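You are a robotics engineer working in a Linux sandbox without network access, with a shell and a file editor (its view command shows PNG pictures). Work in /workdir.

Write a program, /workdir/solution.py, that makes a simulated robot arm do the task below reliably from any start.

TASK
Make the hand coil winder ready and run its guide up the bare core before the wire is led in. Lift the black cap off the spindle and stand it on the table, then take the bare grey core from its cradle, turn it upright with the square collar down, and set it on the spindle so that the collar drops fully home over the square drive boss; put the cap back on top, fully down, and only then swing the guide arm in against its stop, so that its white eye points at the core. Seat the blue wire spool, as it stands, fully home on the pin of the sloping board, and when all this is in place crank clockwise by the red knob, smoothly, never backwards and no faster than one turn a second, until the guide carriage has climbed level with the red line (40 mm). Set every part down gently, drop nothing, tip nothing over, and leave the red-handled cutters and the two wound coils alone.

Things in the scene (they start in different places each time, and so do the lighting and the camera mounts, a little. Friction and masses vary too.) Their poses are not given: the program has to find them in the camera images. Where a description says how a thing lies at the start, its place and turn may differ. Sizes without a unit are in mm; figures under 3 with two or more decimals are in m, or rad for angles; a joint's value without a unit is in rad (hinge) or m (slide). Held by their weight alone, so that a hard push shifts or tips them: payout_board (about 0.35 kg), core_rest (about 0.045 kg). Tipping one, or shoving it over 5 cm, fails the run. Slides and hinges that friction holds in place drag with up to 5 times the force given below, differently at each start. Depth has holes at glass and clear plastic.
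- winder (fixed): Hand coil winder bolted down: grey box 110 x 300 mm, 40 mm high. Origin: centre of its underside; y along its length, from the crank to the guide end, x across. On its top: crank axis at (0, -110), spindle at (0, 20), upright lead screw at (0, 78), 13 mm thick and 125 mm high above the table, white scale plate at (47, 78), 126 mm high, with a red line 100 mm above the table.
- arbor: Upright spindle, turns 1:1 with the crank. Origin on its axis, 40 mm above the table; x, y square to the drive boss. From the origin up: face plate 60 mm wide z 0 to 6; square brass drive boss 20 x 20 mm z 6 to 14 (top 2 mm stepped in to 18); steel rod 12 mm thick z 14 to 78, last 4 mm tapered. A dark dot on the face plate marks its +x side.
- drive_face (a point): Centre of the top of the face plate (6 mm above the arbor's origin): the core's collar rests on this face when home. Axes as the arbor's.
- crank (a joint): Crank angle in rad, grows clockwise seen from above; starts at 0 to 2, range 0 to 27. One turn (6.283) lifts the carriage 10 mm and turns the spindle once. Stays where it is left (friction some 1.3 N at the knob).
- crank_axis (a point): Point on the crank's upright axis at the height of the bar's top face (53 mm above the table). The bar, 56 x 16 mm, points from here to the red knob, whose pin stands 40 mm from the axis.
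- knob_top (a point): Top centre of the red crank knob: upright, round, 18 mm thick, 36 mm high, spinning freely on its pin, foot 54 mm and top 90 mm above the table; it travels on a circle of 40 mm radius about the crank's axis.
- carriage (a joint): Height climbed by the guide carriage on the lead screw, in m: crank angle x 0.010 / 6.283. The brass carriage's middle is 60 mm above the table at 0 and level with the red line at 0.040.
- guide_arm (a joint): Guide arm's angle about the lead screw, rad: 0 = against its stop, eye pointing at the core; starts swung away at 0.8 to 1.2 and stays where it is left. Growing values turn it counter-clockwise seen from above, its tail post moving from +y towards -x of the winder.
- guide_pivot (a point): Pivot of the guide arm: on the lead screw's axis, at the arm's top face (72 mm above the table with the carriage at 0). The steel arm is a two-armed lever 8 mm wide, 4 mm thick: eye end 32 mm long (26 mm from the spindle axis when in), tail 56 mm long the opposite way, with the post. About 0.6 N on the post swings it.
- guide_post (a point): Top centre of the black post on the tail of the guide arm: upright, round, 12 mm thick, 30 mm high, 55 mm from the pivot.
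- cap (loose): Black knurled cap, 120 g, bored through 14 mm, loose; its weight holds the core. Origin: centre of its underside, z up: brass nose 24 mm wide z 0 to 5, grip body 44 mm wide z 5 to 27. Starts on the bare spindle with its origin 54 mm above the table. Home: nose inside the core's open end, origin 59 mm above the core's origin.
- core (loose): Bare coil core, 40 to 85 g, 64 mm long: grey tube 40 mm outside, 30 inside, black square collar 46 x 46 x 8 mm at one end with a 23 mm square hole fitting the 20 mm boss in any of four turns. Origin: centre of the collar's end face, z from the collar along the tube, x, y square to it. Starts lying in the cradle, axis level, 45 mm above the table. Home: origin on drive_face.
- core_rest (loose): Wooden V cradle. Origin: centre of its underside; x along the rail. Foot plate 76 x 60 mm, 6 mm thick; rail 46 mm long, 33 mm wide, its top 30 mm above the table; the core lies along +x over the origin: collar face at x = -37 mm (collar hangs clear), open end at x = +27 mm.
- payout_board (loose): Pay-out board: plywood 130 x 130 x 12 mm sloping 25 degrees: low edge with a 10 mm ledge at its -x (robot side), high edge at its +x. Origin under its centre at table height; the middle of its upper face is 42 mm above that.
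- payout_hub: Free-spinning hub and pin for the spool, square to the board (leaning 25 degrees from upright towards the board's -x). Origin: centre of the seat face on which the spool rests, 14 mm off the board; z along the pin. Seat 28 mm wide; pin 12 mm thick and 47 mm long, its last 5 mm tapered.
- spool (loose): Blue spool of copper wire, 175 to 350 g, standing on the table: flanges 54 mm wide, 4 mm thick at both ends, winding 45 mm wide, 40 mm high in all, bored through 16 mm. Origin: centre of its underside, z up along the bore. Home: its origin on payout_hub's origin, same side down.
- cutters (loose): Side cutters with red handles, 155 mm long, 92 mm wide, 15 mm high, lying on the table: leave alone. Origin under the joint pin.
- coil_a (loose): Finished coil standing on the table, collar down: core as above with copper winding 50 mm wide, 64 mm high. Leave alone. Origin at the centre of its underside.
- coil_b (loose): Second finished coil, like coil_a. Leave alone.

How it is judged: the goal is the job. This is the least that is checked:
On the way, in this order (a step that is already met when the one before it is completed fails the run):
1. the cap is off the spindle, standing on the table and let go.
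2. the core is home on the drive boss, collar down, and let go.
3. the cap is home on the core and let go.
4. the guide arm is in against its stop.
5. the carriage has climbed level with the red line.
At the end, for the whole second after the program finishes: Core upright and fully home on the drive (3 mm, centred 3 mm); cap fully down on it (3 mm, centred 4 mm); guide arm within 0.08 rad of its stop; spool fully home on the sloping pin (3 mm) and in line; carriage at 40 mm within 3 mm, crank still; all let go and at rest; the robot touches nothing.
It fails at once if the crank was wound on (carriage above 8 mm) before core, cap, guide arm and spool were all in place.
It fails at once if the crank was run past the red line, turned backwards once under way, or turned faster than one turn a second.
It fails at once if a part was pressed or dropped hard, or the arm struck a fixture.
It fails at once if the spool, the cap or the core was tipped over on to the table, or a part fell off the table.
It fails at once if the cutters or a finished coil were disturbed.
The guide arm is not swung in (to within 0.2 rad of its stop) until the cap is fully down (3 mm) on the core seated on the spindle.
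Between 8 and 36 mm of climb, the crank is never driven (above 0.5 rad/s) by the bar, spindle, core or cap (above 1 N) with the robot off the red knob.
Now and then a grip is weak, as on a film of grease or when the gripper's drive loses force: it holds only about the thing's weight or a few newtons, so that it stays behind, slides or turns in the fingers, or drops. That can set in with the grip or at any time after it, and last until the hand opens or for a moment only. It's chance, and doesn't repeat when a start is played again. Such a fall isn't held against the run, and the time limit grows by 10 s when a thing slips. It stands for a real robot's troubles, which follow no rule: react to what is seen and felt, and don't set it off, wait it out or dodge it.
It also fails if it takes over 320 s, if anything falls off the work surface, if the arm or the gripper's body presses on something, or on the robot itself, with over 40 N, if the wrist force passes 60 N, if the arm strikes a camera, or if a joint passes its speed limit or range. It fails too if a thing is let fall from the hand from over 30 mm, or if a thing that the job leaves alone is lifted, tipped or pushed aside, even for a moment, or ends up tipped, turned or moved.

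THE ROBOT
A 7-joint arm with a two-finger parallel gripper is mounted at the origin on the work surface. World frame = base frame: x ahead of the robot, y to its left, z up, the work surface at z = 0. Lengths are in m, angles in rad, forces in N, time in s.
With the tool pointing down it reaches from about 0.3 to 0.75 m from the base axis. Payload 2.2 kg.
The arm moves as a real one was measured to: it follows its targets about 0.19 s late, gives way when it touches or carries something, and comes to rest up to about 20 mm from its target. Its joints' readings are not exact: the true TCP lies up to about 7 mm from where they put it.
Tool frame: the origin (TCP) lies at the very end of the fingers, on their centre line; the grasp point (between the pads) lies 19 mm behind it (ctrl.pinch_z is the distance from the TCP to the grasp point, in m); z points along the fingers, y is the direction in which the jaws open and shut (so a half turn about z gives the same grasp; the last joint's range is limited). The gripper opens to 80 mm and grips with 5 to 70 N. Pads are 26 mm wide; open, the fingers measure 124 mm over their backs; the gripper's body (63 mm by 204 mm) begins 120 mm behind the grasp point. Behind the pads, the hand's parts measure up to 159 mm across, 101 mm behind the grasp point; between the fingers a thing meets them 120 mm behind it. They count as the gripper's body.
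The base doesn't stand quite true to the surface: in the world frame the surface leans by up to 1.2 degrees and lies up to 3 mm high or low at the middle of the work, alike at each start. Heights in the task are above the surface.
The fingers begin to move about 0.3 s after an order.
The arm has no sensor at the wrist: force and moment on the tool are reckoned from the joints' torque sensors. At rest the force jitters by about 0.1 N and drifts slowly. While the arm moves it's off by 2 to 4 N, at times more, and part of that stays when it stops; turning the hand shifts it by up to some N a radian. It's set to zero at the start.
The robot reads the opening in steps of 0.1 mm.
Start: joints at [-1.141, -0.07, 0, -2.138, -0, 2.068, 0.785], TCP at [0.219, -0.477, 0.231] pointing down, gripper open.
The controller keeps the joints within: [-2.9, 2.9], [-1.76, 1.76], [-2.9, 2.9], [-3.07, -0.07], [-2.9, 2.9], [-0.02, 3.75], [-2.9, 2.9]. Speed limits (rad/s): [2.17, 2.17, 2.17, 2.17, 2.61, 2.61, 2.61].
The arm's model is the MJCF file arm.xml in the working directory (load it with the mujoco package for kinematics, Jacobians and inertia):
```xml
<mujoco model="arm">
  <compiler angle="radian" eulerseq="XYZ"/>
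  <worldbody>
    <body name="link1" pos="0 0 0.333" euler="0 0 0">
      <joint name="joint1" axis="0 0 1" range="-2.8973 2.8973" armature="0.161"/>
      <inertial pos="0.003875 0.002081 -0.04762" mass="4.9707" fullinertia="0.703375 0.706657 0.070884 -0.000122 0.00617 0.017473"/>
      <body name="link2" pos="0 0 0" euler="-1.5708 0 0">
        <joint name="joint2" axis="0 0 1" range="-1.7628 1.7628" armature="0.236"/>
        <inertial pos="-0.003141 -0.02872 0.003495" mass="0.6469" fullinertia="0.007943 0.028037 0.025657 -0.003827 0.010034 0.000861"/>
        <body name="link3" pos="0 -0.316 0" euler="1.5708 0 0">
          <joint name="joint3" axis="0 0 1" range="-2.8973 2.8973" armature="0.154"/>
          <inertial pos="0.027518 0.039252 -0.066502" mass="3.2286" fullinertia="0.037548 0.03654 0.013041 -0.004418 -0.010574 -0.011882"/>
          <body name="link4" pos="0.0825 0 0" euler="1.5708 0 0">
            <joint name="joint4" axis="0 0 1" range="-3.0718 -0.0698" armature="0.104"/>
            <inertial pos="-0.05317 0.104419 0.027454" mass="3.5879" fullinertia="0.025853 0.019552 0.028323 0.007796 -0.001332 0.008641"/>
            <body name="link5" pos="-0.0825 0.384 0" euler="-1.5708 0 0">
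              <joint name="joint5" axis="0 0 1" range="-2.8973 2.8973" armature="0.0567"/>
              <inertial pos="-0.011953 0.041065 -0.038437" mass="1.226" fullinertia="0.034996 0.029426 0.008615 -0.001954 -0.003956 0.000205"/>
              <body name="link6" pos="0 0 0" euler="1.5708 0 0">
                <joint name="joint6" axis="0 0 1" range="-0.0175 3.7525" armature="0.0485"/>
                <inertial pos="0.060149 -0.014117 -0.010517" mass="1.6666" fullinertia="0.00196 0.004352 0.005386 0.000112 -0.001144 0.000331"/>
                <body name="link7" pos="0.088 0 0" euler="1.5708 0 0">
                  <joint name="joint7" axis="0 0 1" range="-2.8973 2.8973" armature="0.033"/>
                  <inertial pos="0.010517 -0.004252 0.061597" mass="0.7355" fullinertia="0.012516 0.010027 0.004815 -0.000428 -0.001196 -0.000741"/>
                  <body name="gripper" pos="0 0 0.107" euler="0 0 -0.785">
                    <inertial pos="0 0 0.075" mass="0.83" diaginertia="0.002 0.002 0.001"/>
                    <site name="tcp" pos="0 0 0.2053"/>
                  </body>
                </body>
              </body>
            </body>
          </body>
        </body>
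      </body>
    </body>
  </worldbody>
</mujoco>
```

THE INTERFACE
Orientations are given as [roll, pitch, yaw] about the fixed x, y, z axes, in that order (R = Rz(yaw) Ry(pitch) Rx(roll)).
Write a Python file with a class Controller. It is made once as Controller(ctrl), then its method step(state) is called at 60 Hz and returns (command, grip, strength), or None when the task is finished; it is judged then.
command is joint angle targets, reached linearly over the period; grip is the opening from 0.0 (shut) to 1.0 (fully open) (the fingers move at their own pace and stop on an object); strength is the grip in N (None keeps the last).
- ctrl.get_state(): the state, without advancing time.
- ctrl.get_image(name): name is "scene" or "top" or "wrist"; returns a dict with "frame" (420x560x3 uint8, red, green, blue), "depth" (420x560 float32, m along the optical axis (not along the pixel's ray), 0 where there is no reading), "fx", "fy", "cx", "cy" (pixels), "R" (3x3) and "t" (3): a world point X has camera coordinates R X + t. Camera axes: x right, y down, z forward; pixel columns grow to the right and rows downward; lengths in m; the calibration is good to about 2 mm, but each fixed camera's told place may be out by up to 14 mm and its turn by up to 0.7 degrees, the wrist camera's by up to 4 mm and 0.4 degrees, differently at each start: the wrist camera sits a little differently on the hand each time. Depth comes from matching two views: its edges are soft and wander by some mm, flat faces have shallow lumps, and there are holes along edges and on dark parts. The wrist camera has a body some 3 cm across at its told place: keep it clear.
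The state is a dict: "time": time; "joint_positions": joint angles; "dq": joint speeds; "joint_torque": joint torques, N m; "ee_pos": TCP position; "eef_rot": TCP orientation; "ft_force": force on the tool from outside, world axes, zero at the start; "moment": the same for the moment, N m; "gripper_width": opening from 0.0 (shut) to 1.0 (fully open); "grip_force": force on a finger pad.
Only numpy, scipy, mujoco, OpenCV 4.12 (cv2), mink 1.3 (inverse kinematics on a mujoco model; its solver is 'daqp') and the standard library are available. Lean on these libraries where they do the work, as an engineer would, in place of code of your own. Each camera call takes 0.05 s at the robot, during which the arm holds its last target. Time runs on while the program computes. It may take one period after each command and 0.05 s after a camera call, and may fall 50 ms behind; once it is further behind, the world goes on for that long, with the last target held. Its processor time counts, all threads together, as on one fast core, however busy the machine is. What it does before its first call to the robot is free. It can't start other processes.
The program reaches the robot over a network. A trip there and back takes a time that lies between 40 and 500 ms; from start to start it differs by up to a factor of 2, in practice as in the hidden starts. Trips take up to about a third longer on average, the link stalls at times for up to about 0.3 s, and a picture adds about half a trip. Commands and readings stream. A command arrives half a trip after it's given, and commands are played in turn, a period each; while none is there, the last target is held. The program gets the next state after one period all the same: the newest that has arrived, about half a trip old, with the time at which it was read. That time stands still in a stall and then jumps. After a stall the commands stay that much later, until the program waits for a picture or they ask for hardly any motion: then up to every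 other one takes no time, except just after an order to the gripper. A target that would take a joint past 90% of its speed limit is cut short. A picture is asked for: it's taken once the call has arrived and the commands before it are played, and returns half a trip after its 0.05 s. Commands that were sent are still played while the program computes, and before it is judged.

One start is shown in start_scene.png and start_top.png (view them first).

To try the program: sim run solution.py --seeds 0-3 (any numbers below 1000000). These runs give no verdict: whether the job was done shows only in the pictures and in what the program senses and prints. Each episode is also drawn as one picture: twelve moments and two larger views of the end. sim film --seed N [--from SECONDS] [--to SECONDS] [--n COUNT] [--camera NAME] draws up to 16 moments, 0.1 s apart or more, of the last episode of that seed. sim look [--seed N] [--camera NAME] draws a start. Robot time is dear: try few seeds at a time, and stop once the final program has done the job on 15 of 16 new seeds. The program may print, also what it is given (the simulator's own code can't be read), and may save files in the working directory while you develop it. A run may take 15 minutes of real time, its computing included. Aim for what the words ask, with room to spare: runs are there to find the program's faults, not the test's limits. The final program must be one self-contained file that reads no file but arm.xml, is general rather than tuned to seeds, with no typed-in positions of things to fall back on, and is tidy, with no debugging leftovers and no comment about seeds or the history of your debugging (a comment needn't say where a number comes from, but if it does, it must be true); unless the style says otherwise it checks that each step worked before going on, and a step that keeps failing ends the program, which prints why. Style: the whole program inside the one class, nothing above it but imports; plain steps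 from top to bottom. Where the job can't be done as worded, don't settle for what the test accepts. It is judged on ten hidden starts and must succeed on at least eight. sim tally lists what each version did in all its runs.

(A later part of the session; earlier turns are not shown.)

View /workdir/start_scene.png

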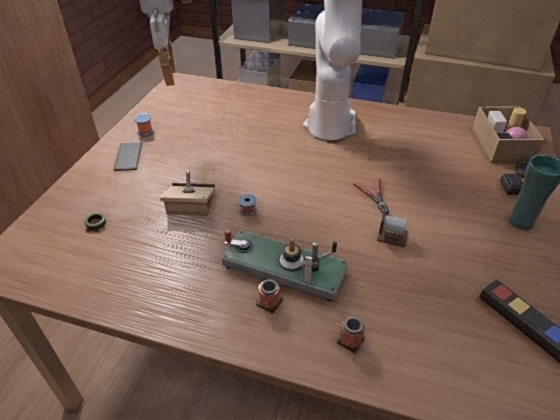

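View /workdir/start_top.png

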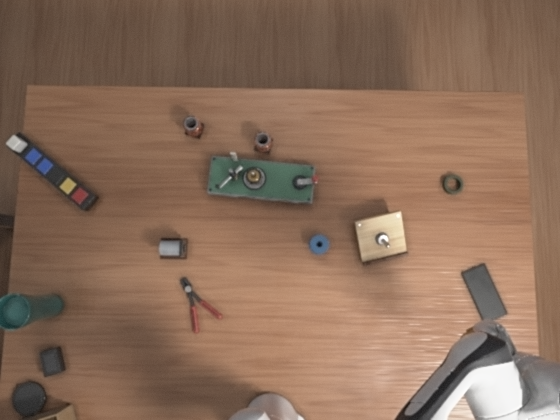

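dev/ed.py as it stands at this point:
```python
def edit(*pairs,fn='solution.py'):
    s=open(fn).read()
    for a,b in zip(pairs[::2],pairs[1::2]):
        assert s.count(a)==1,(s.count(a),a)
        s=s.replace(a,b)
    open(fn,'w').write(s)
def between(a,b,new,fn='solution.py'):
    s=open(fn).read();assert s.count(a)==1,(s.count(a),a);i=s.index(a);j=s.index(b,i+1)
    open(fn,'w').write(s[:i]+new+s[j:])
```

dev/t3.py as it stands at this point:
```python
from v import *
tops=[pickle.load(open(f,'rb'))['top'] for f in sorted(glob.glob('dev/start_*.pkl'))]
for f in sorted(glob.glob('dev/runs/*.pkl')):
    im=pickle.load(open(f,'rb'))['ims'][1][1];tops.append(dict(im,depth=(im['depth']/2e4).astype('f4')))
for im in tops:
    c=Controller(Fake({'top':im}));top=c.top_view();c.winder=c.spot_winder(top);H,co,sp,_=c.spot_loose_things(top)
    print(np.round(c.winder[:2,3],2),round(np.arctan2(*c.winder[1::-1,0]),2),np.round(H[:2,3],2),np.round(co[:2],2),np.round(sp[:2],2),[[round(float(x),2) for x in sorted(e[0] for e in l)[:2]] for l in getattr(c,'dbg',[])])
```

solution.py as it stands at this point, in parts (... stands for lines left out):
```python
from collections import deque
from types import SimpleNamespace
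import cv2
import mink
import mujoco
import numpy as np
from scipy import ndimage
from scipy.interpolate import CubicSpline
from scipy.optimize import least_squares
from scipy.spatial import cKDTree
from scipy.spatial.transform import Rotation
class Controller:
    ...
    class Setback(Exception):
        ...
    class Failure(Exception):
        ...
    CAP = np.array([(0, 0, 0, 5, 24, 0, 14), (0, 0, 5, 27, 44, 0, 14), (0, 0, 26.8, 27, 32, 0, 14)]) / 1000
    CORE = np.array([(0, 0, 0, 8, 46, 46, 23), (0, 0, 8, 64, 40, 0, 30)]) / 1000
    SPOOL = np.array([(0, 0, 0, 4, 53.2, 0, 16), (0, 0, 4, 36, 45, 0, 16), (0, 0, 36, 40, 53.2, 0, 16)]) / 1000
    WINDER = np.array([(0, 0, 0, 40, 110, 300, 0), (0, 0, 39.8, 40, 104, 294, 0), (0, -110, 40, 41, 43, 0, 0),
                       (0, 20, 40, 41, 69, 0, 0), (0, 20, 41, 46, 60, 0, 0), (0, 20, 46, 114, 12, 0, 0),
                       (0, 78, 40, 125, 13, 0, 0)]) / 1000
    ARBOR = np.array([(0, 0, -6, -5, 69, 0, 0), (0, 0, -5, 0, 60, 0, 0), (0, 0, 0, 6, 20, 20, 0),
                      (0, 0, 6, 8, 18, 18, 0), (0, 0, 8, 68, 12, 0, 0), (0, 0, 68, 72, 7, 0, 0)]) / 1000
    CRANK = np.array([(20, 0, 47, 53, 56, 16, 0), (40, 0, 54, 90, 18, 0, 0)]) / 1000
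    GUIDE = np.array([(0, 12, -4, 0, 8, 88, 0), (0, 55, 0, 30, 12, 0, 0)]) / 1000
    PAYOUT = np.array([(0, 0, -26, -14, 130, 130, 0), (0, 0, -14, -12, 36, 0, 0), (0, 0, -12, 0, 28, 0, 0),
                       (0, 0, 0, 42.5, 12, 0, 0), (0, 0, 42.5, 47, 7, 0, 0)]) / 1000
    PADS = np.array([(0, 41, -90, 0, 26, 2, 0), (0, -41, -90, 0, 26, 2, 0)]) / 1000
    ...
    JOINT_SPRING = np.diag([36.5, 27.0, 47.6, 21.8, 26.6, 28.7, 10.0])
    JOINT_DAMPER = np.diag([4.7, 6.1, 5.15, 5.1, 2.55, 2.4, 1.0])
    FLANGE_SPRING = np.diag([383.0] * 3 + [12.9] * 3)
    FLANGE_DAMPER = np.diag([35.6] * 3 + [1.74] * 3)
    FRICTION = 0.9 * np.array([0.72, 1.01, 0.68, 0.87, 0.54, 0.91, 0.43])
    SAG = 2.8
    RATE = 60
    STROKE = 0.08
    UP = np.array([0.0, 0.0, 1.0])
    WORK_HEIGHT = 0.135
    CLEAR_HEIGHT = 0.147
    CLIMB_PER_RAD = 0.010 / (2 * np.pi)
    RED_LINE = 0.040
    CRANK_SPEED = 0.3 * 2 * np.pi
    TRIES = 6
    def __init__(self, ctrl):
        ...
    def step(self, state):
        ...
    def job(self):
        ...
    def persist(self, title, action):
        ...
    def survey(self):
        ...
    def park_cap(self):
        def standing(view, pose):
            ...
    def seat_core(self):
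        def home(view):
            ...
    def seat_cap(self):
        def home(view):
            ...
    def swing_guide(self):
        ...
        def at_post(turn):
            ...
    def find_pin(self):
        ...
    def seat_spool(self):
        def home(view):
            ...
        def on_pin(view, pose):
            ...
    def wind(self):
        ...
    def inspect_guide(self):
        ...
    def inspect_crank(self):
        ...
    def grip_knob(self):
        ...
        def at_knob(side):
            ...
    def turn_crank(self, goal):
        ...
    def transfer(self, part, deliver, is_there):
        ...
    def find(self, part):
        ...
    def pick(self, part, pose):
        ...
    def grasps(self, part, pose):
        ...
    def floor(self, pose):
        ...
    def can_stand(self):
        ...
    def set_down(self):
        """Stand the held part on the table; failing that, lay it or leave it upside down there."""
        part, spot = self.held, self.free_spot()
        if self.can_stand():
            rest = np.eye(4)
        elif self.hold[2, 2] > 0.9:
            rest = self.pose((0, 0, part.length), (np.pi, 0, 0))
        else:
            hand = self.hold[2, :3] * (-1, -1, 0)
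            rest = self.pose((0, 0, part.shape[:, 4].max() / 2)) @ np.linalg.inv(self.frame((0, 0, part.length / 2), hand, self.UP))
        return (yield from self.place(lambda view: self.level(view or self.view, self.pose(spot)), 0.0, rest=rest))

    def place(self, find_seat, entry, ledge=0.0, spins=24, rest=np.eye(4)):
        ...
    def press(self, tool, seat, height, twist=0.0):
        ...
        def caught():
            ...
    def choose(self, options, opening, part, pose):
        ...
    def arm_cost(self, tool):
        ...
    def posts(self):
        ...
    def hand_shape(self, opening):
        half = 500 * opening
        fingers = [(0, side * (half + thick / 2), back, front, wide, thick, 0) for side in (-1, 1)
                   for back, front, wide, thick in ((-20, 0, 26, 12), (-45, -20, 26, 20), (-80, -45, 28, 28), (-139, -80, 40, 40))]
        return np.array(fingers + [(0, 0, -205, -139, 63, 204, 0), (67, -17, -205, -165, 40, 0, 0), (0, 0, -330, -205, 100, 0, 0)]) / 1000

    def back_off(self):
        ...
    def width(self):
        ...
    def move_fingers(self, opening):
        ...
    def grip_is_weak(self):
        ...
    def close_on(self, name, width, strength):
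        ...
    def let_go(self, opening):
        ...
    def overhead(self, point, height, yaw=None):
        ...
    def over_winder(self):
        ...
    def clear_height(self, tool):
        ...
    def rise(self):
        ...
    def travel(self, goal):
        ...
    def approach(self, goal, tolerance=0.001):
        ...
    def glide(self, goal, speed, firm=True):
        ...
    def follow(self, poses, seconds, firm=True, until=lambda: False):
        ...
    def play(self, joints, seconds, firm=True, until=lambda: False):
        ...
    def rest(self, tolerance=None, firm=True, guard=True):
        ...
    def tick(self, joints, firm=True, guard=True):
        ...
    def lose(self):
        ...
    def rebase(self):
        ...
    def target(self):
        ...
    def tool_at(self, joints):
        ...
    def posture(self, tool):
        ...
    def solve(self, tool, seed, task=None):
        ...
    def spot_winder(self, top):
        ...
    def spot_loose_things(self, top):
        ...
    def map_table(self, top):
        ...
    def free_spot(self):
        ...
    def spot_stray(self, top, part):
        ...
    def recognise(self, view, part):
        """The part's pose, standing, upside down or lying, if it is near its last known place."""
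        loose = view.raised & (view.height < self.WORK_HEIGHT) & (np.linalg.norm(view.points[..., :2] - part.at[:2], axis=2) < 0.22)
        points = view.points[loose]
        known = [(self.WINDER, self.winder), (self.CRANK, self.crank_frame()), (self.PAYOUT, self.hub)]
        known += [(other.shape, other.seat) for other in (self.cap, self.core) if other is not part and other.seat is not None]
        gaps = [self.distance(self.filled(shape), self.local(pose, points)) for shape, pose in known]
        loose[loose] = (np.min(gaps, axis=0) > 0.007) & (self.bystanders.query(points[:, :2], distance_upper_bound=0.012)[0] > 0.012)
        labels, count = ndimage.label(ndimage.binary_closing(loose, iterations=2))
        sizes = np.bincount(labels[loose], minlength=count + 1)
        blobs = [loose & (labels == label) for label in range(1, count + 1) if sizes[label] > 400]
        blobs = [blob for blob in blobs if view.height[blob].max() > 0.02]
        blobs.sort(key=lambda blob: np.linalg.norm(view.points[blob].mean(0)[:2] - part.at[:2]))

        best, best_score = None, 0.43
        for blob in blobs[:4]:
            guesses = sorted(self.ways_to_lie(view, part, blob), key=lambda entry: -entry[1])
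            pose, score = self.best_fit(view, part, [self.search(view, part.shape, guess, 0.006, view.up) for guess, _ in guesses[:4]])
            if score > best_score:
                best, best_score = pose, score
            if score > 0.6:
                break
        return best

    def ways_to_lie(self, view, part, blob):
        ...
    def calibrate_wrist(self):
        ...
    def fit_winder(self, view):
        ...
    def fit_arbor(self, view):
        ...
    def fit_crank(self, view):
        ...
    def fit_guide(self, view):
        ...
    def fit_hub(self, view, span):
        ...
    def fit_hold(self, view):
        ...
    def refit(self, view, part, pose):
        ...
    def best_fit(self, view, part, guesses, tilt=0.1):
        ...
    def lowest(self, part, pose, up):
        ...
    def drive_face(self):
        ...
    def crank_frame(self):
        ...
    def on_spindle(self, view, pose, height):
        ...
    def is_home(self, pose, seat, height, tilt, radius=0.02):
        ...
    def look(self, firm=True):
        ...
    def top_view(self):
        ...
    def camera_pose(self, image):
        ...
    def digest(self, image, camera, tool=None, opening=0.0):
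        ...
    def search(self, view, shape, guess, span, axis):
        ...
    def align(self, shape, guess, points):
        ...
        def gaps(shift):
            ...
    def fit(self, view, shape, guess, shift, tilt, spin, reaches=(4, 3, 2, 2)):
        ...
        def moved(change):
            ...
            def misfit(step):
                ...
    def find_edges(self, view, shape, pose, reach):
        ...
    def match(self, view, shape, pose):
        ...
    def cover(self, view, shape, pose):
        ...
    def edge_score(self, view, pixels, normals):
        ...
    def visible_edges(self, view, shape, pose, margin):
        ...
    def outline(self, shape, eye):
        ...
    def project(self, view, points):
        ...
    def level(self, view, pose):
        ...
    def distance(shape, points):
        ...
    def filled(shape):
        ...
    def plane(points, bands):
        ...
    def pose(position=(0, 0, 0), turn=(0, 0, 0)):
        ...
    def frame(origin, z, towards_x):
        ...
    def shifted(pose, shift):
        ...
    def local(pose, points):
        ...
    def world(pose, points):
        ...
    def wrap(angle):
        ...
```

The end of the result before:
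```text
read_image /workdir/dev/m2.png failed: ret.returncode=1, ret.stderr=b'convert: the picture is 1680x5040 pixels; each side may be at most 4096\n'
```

```bash
cd /workdir && python -c "
import cv2,numpy as np
a=cv2.imread('dev/m2.png');t=lambda i:a[i//3*420:(i//3+1)*420,i%3*560:(i%3+1)*560]
cv2.imwrite('dev/m.png',np.vstack([np.hstack([t(0),t(15),t(16)]),np.hstack([t(17),t(18),t(19)])]))"
```

View /workdir/dev/m.png

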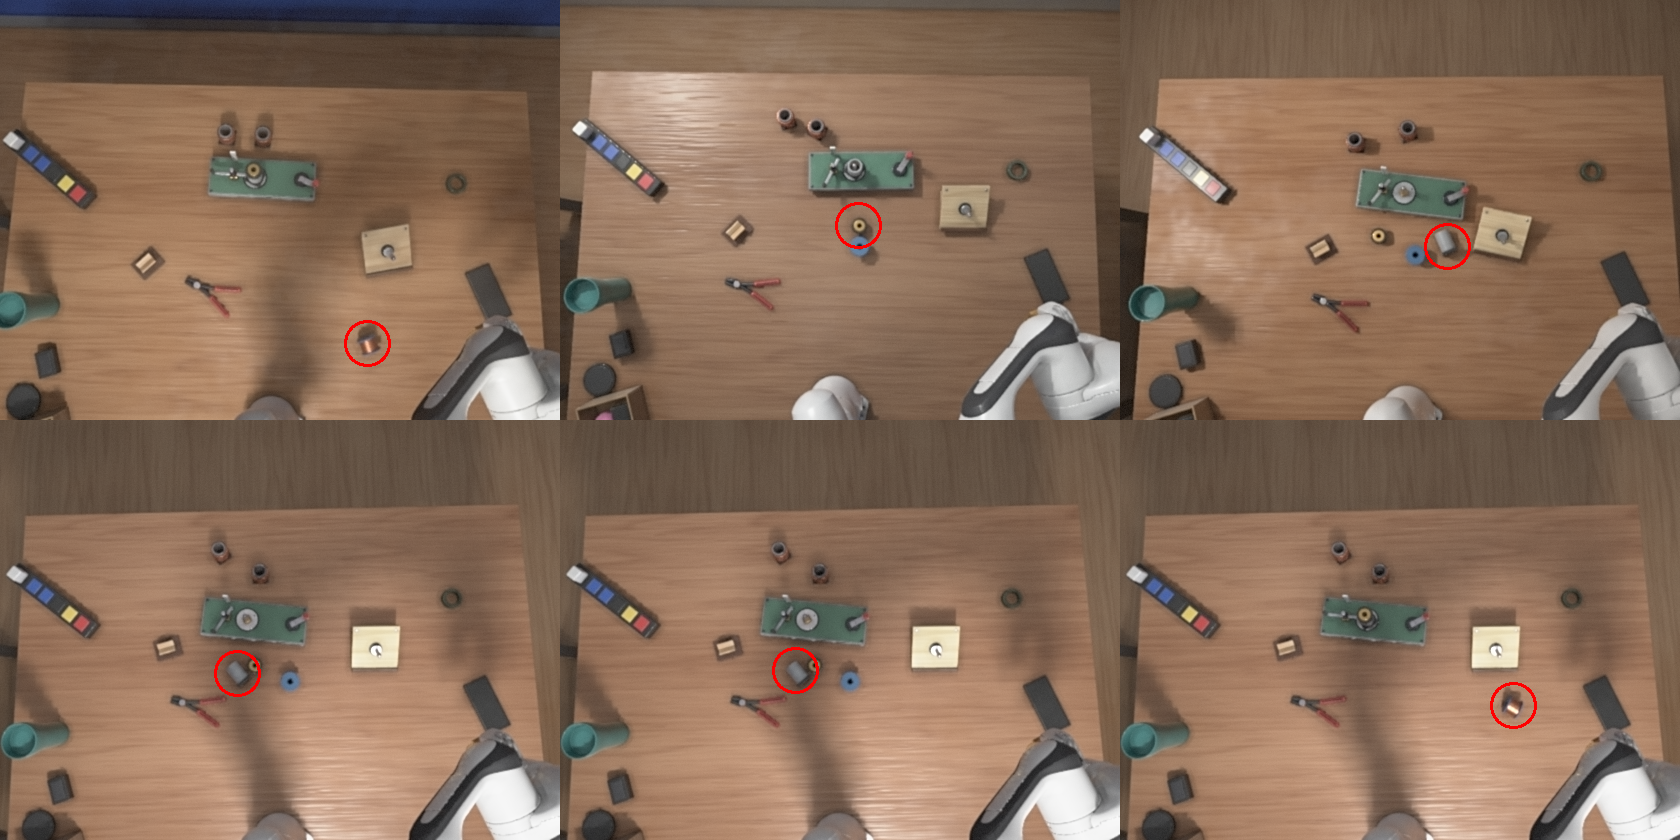

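```bash
cd /workdir && awk 'length>120{print NR": "length": "$0}' solution.py; python - <<'E'
import ast,re
src=open('solution.py').read();t=ast.parse(src)
for f in ast.walk(t):
    if isinstance(f,ast.FunctionDef):
        st={n.id for n in ast.walk(f) if isinstance(n,ast.Name) and isinstance(n.ctx,ast.Store)}|{a.arg for a in f.args.args}
        ld={n.id for n in ast.walk(f) if isinstance(n,ast.Name) and isinstance(n.ctx,ast.Load)}
        if st-ld-{'_'}:print(f.name,st-ld-{'_'})
        if len(re.findall(r'\b'+f.name+r'\b',src))<2:print('unused',f.name)
for a in set(re.findall(r'self\.(\w+)',src))|set(re.findall(r'^    ([A-Z_]+) =',src,re.M)):
    if len(re.findall(r'\b'+a+r'\b',src))<2:print('once',a)
E
```

```text
142: 123:         self.hub, self.tall, self.bystanders = self.shifted(hub, error), tall + error, cKDTree((bystanders + error)[:, :2])
143: 121:         self.cap.at, self.core.at, self.spool.at = self.world(self.winder, (0, 0.020, 0.07)), core + error, spool + error
252: 126:             return self.crank_frame() @ self.pose((0.040, 0, 0.063), (0, 0, side * np.pi / 2)) @ self.pose(turn=(np.pi, 0, 0))
372: 132:                     yield self.shifted(tool, max(0, 0.004 - tip) * self.UP), rank + 5 * (1.1 < abs(lean) < 2 or lean > 3) + 8 * roll
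392: 132:             rest = self.pose((0, 0, part.shape[:, 4].max() / 2)) @ np.linalg.inv(self.frame((0, 0, part.length / 2), hand, self.UP))
406: 135:         options = [(seat @ turn @ np.linalg.inv(self.hold), 4 * (1 - (seat @ turn)[1, 2]) * (abs(rest[2, 2]) < 0.5)) for turn in turns]
454: 128:         spiral = zip(0.007 * share * np.cos(25 * share), 0.007 * share * np.sin(25 * share), twist * share * np.sin(38 * share))
455: 143:         poses = [seat @ self.pose((x, y, -0.003 * min(1, 400 * np.hypot(x, y))), (0, 0, a)) @ np.linalg.inv(seat) @ goal for x, y, a in spiral]
521: 131:                    for back, front, wide, thick in ((-20, 0, 26, 12), (-45, -20, 26, 20), (-80, -45, 28, 28), (-139, -80, 40, 40))]
522: 138:         return np.array(fingers + [(0, 0, -205, -139, 63, 204, 0), (67, -17, -205, -165, 40, 0, 0), (0, 0, -330, -205, 100, 0, 0)]) / 1000
564: 138:             raise self.Setback(f"the fingers closed to {1000 * self.width():.0f} mm on the {name}, with {self.state['grip_force']:.0f} N")
609: 140:         joints = [self.solve(self.shifted(tool, point - tool[:3, 3]), seed, self.tip_task) for tool, point, seed in zip(poses, line, seeds)]
625: 132:             poses = [self.pose(start[:3, 3] + s * shift, s * turn) @ self.pose(-start[:3, 3]) @ start for s in np.linspace(0, 1, 5)]
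757: 131:             unlike = abs(np.arccos(normal @ top.up) - 0.42) / 0.2 + (abs(short - 0.12) + abs(long - 0.135)) / 0.03 + 3 * (1 - flat)
763: 124:                 unlike = abs(np.median(top.height[inner]) - 0.062) / 0.006 + (abs(short - 0.048) + abs(long - 0.076)) / 0.02
781: 127:         taken = ndimage.binary_opening(top.raised | (light < -35) | (red > 8) | (yellow < -10) & (light < 10), np.ones((2, 2)))
809: 132:         loose = view.raised & (view.height < self.WORK_HEIGHT) & (np.linalg.norm(view.points[..., :2] - part.at[:2], axis=2) < 0.22)
812: 127:         known += [(other.shape, other.seat) for other in (self.cap, self.core) if other is not part and other.seat is not None]
814: 133:         loose[loose] = (np.min(gaps, axis=0) > 0.007) & (self.bystanders.query(points[:, :2], distance_upper_bound=0.012)[0] > 0.012)
824: 135:             pose, score = self.best_fit(view, part, [self.search(view, part.shape, guess, 0.006, view.up) for guess, _ in guesses[:4]])
841: 133:             guess = top @ self.pose((0, 0, -depth), (0, 0, spin)) @ self.pose(turn=(tip, 0, 0)) @ self.pose((0, 0, -part.length / 2))
896: 129:         poses = [pivot @ self.pose((0, 0, height), (0, 0, np.median(angle[tail]) + turn)) for turn in np.arange(-0.2, 0.2, 0.02)]
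897: 150:         pose, score = self.fit(view, self.GUIDE, max(poses, key=lambda pose: self.match(view, self.GUIDE, pose)), (0.0005, 0.0005, 0.005), 0.001, 0.1)
922: 137:         swung = [pinch @ self.pose((0, 0, 0.005), (0, turn, 0)) @ np.linalg.inv(pinch) @ before for turn in np.arange(-1.8, 1.81, 0.225)]
923: 121:         pose, score = self.best_fit(view, part, [before, self.search(view, part.shape, before, 0.012, view.tool[:3, 1])])
1002: 138:             hand = (abs(x) < 0.025) & (abs(y) > opening / 2 - 0.001) & (abs(y) < opening / 2 + 0.008 - z / 2) & (z < 0.003) | (z < -0.075)
1062: 131:                 return np.r_[edges * edge_weight, self.distance(body, self.local(pose, cloud)) * depth_weight, 3 * (change + step)]
1075: 124:         colour = sum(cv2.remap(view.colour, np.float32(strips + k * along), None, cv2.INTER_LINEAR) for k in (-1, 0, 1)) / 3
1119: 138:                     angles = np.r_[np.arctan2(eye[1] - y, eye[0] - x) + (-graze, graze), np.linspace(0, 2 * np.pi, int(1200 * wide) + 12)]
1127: 127:         points = np.repeat(start, counts, axis=0) + along * np.concatenate([(np.arange(n) + 0.5) / n for n in counts])[:, None]
unused __init__
hand_shape {'self'}
lowest {'self'}
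camera_pose {'self'}
edge_score {'self'}
```

```bash
cd /workdir && cat > dev/e2.py <<'E'
import sys;sys.path.insert(0,'dev')
from ed import *
edit(
'''        self.hub, self.tall, self.bystanders = self.shifted(hub, error), tall + error, cKDTree((bystanders + error)[:, :2])
        self.cap.at, self.core.at, self.spool.at = self.world(self.winder, (0, 0.020, 0.07)), core + error, spool + error
''','''        self.hub, self.core.at, self.spool.at = self.shifted(hub, error), core + error, spool + error
        self.tall, self.bystanders = tall + error, cKDTree((bystanders + error)[:, :2])
        self.cap.at = self.world(self.winder, (0, 0.020, 0.07))
''',
'''            return self.crank_frame() @ self.pose((0.040, 0, 0.063), (0, 0, side * np.pi / 2)) @ self.pose(turn=(np.pi, 0, 0))
''','''            knob = self.crank_frame() @ self.pose((0.040, 0, 0.063), (0, 0, side * np.pi / 2))
            return knob @ self.pose(turn=(np.pi, 0, 0))
''',
'''                    yield self.shifted(tool, max(0, 0.004 - tip) * self.UP), rank + 5 * (1.1 < abs(lean) < 2 or lean > 3) + 8 * roll
''','''                    regrip = 1.1 < abs(lean) < 2 or lean > 3
                    yield self.shifted(tool, max(0, 0.004 - tip) * self.UP), rank + 5 * regrip + 8 * roll
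''',
'''            hand = self.hold[2, :3] * (-1, -1, 0)
            rest = self.pose((0, 0, part.shape[:, 4].max() / 2)) @ np.linalg.inv(self.frame((0, 0, part.length / 2), hand, self.UP))
''','''            middle = self.frame((0, 0, part.length / 2), self.hold[2, :3] * (-1, -1, 0), self.UP)
            rest = self.pose((0, 0, part.shape[:, 4].max() / 2)) @ np.linalg.inv(middle)
''',
'''        options = [(seat @ turn @ np.linalg.inv(self.hold), 4 * (1 - (seat @ turn)[1, 2]) * (abs(rest[2, 2]) < 0.5)) for turn in turns]
''','''        lying = abs(rest[2, 2]) < 0.5
        options = [(seat @ turn @ np.linalg.inv(self.hold), 4 * (1 - (seat @ turn)[1, 2]) * lying) for turn in turns]
''',
'''        spiral = zip(0.007 * share * np.cos(25 * share), 0.007 * share * np.sin(25 * share), twist * share * np.sin(38 * share))
        poses = [seat @ self.pose((x, y, -0.003 * min(1, 400 * np.hypot(x, y))), (0, 0, a)) @ np.linalg.inv(seat) @ goal for x, y, a in spiral]
''','''        spiral = 0.007 * np.c_[share * np.cos(25 * share), share * np.sin(25 * share), -np.minimum(1.2 * share, 0.43)]
        poses = [seat @ self.pose(shift, (0, 0, turn)) @ np.linalg.inv(seat) @ goal
                 for shift, turn in zip(spiral, twist * share * np.sin(38 * share))]
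''',
'''        half = 500 * opening
        fingers = [(0, side * (half + thick / 2), back, front, wide, thick, 0) for side in (-1, 1)
                   for back, front, wide, thick in ((-20, 0, 26, 12), (-45, -20, 26, 20), (-80, -45, 28, 28), (-139, -80, 40, 40))]
        return np.array(fingers + [(0, 0, -205, -139, 63, 204, 0), (67, -17, -205, -165, 40, 0, 0), (0, 0, -330, -205, 100, 0, 0)]) / 1000
''','''        """The fingers, the gripper's body, the wrist camera and the wrist, in the tool frame."""
        finger = ((-20, 0, 26, 12), (-45, -20, 26, 20), (-80, -45, 28, 28), (-139, -80, 40, 40))
        solids = [(0, side * (500 * opening + thick / 2), back, front, wide, thick, 0)
                  for side in (-1, 1) for back, front, wide, thick in finger]
        solids += [(0, 0, -205, -139, 63, 204, 0), (67, -17, -205, -165, 40, 0, 0), (0, 0, -330, -205, 100, 0, 0)]
        return np.array(solids) / 1000
''',
'''            raise self.Setback(f"the fingers closed to {1000 * self.width():.0f} mm on the {name}, with {self.state['grip_force']:.0f} N")
''','''            raise self.Setback(f"the fingers closed to {1000 * self.width():.0f} mm on the {name}, "
                               f"with {self.state['grip_force']:.0f} N")
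''',
'''seed, self.tip_task) for tool, point, seed in zip''','''seed, self.tip_task)
                  for tool, point, seed in zip''',
''' @ self.pose(-start[:3, 3]) @ start for s in''',''' @ self.pose(-start[:3, 3]) @ start
                     for s in''',
'''            unlike = abs(np.arccos(normal @ top.up) - 0.42) / 0.2 + (abs(short - 0.12) + abs(long - 0.135)) / 0.03 + 3 * (1 - flat)
''','''            unlike = abs(np.arccos(normal @ top.up) - 0.42) / 0.2 + 3 * (1 - flat)
            unlike += (abs(short - 0.12) + abs(long - 0.135)) / 0.03
''',
'''                unlike = abs(np.median(top.height[inner]) - 0.062) / 0.006 + (abs(short - 0.048) + abs(long - 0.076)) / 0.02
                cores.append((unlike + np.median(saturation[inner]) / 30, label, centre))
''','''                unlike = abs(np.median(top.height[inner]) - 0.062) / 0.006 + np.median(saturation[inner]) / 30
                unlike += (abs(short - 0.048) + abs(long - 0.076)) / 0.02
                cores.append((unlike, label, centre))
''',
'''        taken = ndimage.binary_opening(top.raised | (light < -35) | (red > 8) | (yellow < -10) & (light < 10), np.ones((2, 2)))
''','''        stained = (light < -35) | (red > 8) | ((yellow < -10) & (light < 10))
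        taken = ndimage.binary_opening(top.raised | stained, np.ones((2, 2)))
''',
'''        loose = view.raised & (view.height < self.WORK_HEIGHT) & (np.linalg.norm(view.points[..., :2] - part.at[:2], axis=2) < 0.22)
''','''        nearby = np.linalg.norm(view.points[..., :2] - part.at[:2], axis=2) < 0.22
        loose = view.raised & (view.height < self.WORK_HEIGHT) & nearby
''',
'''(self.cap, self.core) if other is not part and''','''(self.cap, self.core)
                  if other is not part and''',
'''        loose[loose] = (np.min(gaps, axis=0) > 0.007) & (self.bystanders.query(points[:, :2], distance_upper_bound=0.012)[0] > 0.012)
''','''        apart = self.bystanders.query(points[:, :2], distance_upper_bound=0.012)[0] > 0.012
        loose[loose] = (np.min(gaps, axis=0) > 0.007) & apart
''',
'''            guesses = sorted(self.ways_to_lie(view, part, blob), key=lambda entry: -entry[1])
            pose, score = self.best_fit(view, part, [self.search(view, part.shape, guess, 0.006, view.up) for guess, _ in guesses[:4]])
''','''            ways = sorted(self.ways_to_lie(view, part, blob), key=lambda entry: -entry[1])
            guesses = [self.search(view, part.shape, way, 0.006, view.up) for way, _ in ways[:4]]
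            pose, score = self.best_fit(view, part, guesses)
''',
'''            guess = top @ self.pose((0, 0, -depth), (0, 0, spin)) @ self.pose(turn=(tip, 0, 0)) @ self.pose((0, 0, -part.length / 2))
            yield self.align(part.shape, guess, points[::len(points) // 300 + 1])
''','''            middle = top @ self.pose((0, 0, -depth), (0, 0, spin)) @ self.pose(turn=(tip, 0, 0))
            yield self.align(part.shape, middle @ self.pose((0, 0, -part.length / 2)), points[::len(points) // 300 + 1])
''',
'''        poses = [pivot @ self.pose((0, 0, height), (0, 0, np.median(angle[tail]) + turn)) for turn in np.arange(-0.2, 0.2, 0.02)]
        pose, score = self.fit(view, self.GUIDE, max(poses, key=lambda pose: self.match(view, self.GUIDE, pose)), (0.0005, 0.0005, 0.005), 0.001, 0.1)
''','''        turns = np.median(angle[tail]) + np.arange(-0.2, 0.2, 0.02)
        guesses = [pivot @ self.pose((0, 0, height), (0, 0, turn)) for turn in turns]
        guess = max(guesses, key=lambda pose: self.match(view, self.GUIDE, pose))
        pose, score = self.fit(view, self.GUIDE, guess, (0.0005, 0.0005, 0.005), 0.001, 0.1)
''',
''' @ np.linalg.inv(pinch) @ before for turn in''',''' @ np.linalg.inv(pinch) @ before
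                 for turn in''',
'''        pose, score = self.best_fit(view, part, [before, self.search(view, part.shape, before, 0.012, view.tool[:3, 1])])
''','''        slid = self.search(view, part.shape, before, 0.012, view.tool[:3, 1])
        pose, score = self.best_fit(view, part, [before, slid])
''',
'''            hand = (abs(x) < 0.025) & (abs(y) > opening / 2 - 0.001) & (abs(y) < opening / 2 + 0.008 - z / 2) & (z < 0.003) | (z < -0.075)
''','''            behind_pad = abs(y) - opening / 2
            fingers = (abs(x) < 0.025) & (behind_pad > -0.001) & (behind_pad < 0.008 - z / 2) & (z < 0.003)
            hand = fingers | (z < -0.075)
''',
'''                return np.r_[edges * edge_weight, self.distance(body, self.local(pose, cloud)) * depth_weight, 3 * (change + step)]
''','''                depths = self.distance(body, self.local(pose, cloud))
                return np.r_[edges * edge_weight, depths * depth_weight, 3 * (change + step)]
''',
'''cv2.INTER_LINEAR) for k in (-1, 0, 1)) / 3''','''cv2.INTER_LINEAR)
                     for k in (-1, 0, 1)) / 3''',
'''                    angles = np.r_[np.arctan2(eye[1] - y, eye[0] - x) + (-graze, graze), np.linspace(0, 2 * np.pi, int(1200 * wide) + 12)]
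''','''                    bearing = np.arctan2(eye[1] - y, eye[0] - x)
                    angles = np.r_[bearing - graze, bearing + graze, np.linspace(0, 2 * np.pi, int(1200 * wide) + 12)]
''',
'''        points = np.repeat(start, counts, axis=0) + along * np.concatenate([(np.arange(n) + 0.5) / n for n in counts])[:, None]
''','''        shares = np.concatenate([(np.arange(n) + 0.5) / n for n in counts])
        points = np.repeat(start, counts, axis=0) + along * shares[:, None]
''')
E
python dev/e2.py; awk 'length>120{print NR": "length}' solution.py; python dev/t4.py 2>&1 | head -20; python dev/t3.py | tail -12
```

```text
16 0.012085893378053178 [-0.0313  0.0001  0.0197] [ 0.7584 -0.0003 -0.6518] 0.7137767393670779 0.6481545529343107 0.17807850599999986
17 0.00039517715912853416 [-0.0316 -0.0002  0.0197] [ 0.7605  0.0048 -0.6494] 0.7296713711977816 0.6482579824115419 0.16934769900000024
18 0.00016597801334474016 [-0.0315 -0.0002  0.0196] [ 0.7607  0.0042 -0.6491] 0.763213778572121 0.6350613400660517 0.17509373499999992
19 0.00016100002626967468 [-0.0313 -0.0002  0.0195] [ 0.7593  0.0053 -0.6507] 0.7222199608472147 0.6319323299390089 0.1711207779999997
20 0.0011939482527040873 [-0.0323 -0.0003  0.0188] [ 0.7759  0.0087 -0.6308] 0.7151406203617524 0.5544330248237463 0.17826310099999976
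refit [ 0.4326 -0.1214  0.0195] 0.837205296141523
51865 13 core [0.4384 0.0839 0.0162] [ 0.7689  0.637  -0.0549] 0.69 0.75 0.9 the hand has no room at the core
the hand has no room at the core
51865 15 core [0.4385 0.0851 0.0166] [ 0.765   0.6416 -0.0566] 0.69 0.62 0.5 the hand has no room at the core
0.008 lean 0.94 [-0.4862 -0.4078 -0.7729] 0.1
51865 17 core [0.4385 0.0854 0.018 ] [ 0.7647  0.6422 -0.0526] 0.72 0.69 0.5 the hand has no room at the core
0.008 lean 0.94 [-0.4836 -0.4061 -0.7754] 0.1
51865 46 spool [ 0.3659 -0.314   0.0269] [-0.461  -0.8873  0.0157] 0.52 0.7 0.5 0.022 lean 0.85 [ 0.2988  0.5751 -0.7615] 0.1
5904 23 cap [ 0.61   -0.0122  0.0664] [ 0.0235 -0.0163 -0.9996] 0.7 0.81 0.6 0.022 lean 2.3 [-0.1173  0.7228 -0.6811] 0.1
20529 12 None
20529 14 core [ 0.4348 -0.1224  0.0228] [ 0.9202  0.389  -0.0429] 0.75 0.73 0.5 0.022 lean 0.94 [-0.5747 -0.2429 -0.7815] 0.2
3 ['CAP'] cap [0.74] core [0.0] spool [0.67] 
8 ['CAP'] cap [0.75] core [0.0, 0.09, 0.04] spool [0.0, 0.03, 0.0] 
9 ['CORE'] cap [0.27] core [0.67] spool [0.23] 
14 ['CORE', 'WINDER'] cap [0.06, 0.14, 0.06, 0.06] core [0.06, 0.69] spool [0.0, 0.11, 0.03, 0.02] 
[0.63 0.02] -0.07 [ 0.43 -0.26] [0.43 0.37] [ 0.49 -0.13] []
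[0.66 0.03] -0.03 [ 0.45 -0.31] [0.42 0.34] [ 0.51 -0.17] []
[ 0.65 -0.02] -0.07 [ 0.52 -0.27] [0.48 0.22] [ 0.41 -0.17] []
[ 0.6 -0. ] 0.08 [ 0.46 -0.31] [0.48 0.24] [ 0.43 -0.11] []
[0.66 0.  ] 0.08 [ 0.5 -0.3] [0.42 0.25] [ 0.48 -0.07] []
[ 0.63 -0.02] -0.11 [ 0.45 -0.25] [0.48 0.32] [0.47 0.01] []
[0.62 0.03] -0.16 [ 0.49 -0.26] [0.47 0.23] [ 0.43 -0.13] []
[ 0.6  -0.01] -0.12 [ 0.48 -0.25] [0.45 0.24] [ 0.43 -0.02] []
[0.66 0.03] -0.03 [ 0.45 -0.31] [0.42 0.34] [ 0.51 -0.17] []
[0.6  0.06] -0.13 [ 0.5  -0.28] [0.53 0.31] [ 0.42 -0.04] []
[0.63 0.02] -0.08 [ 0.43 -0.26] [0.43 0.37] [ 0.49 -0.12] []
[ 0.65 -0.08] 0.03 [ 0.54 -0.37] [0.47 0.27] [ 0.44 -0.07] []
```

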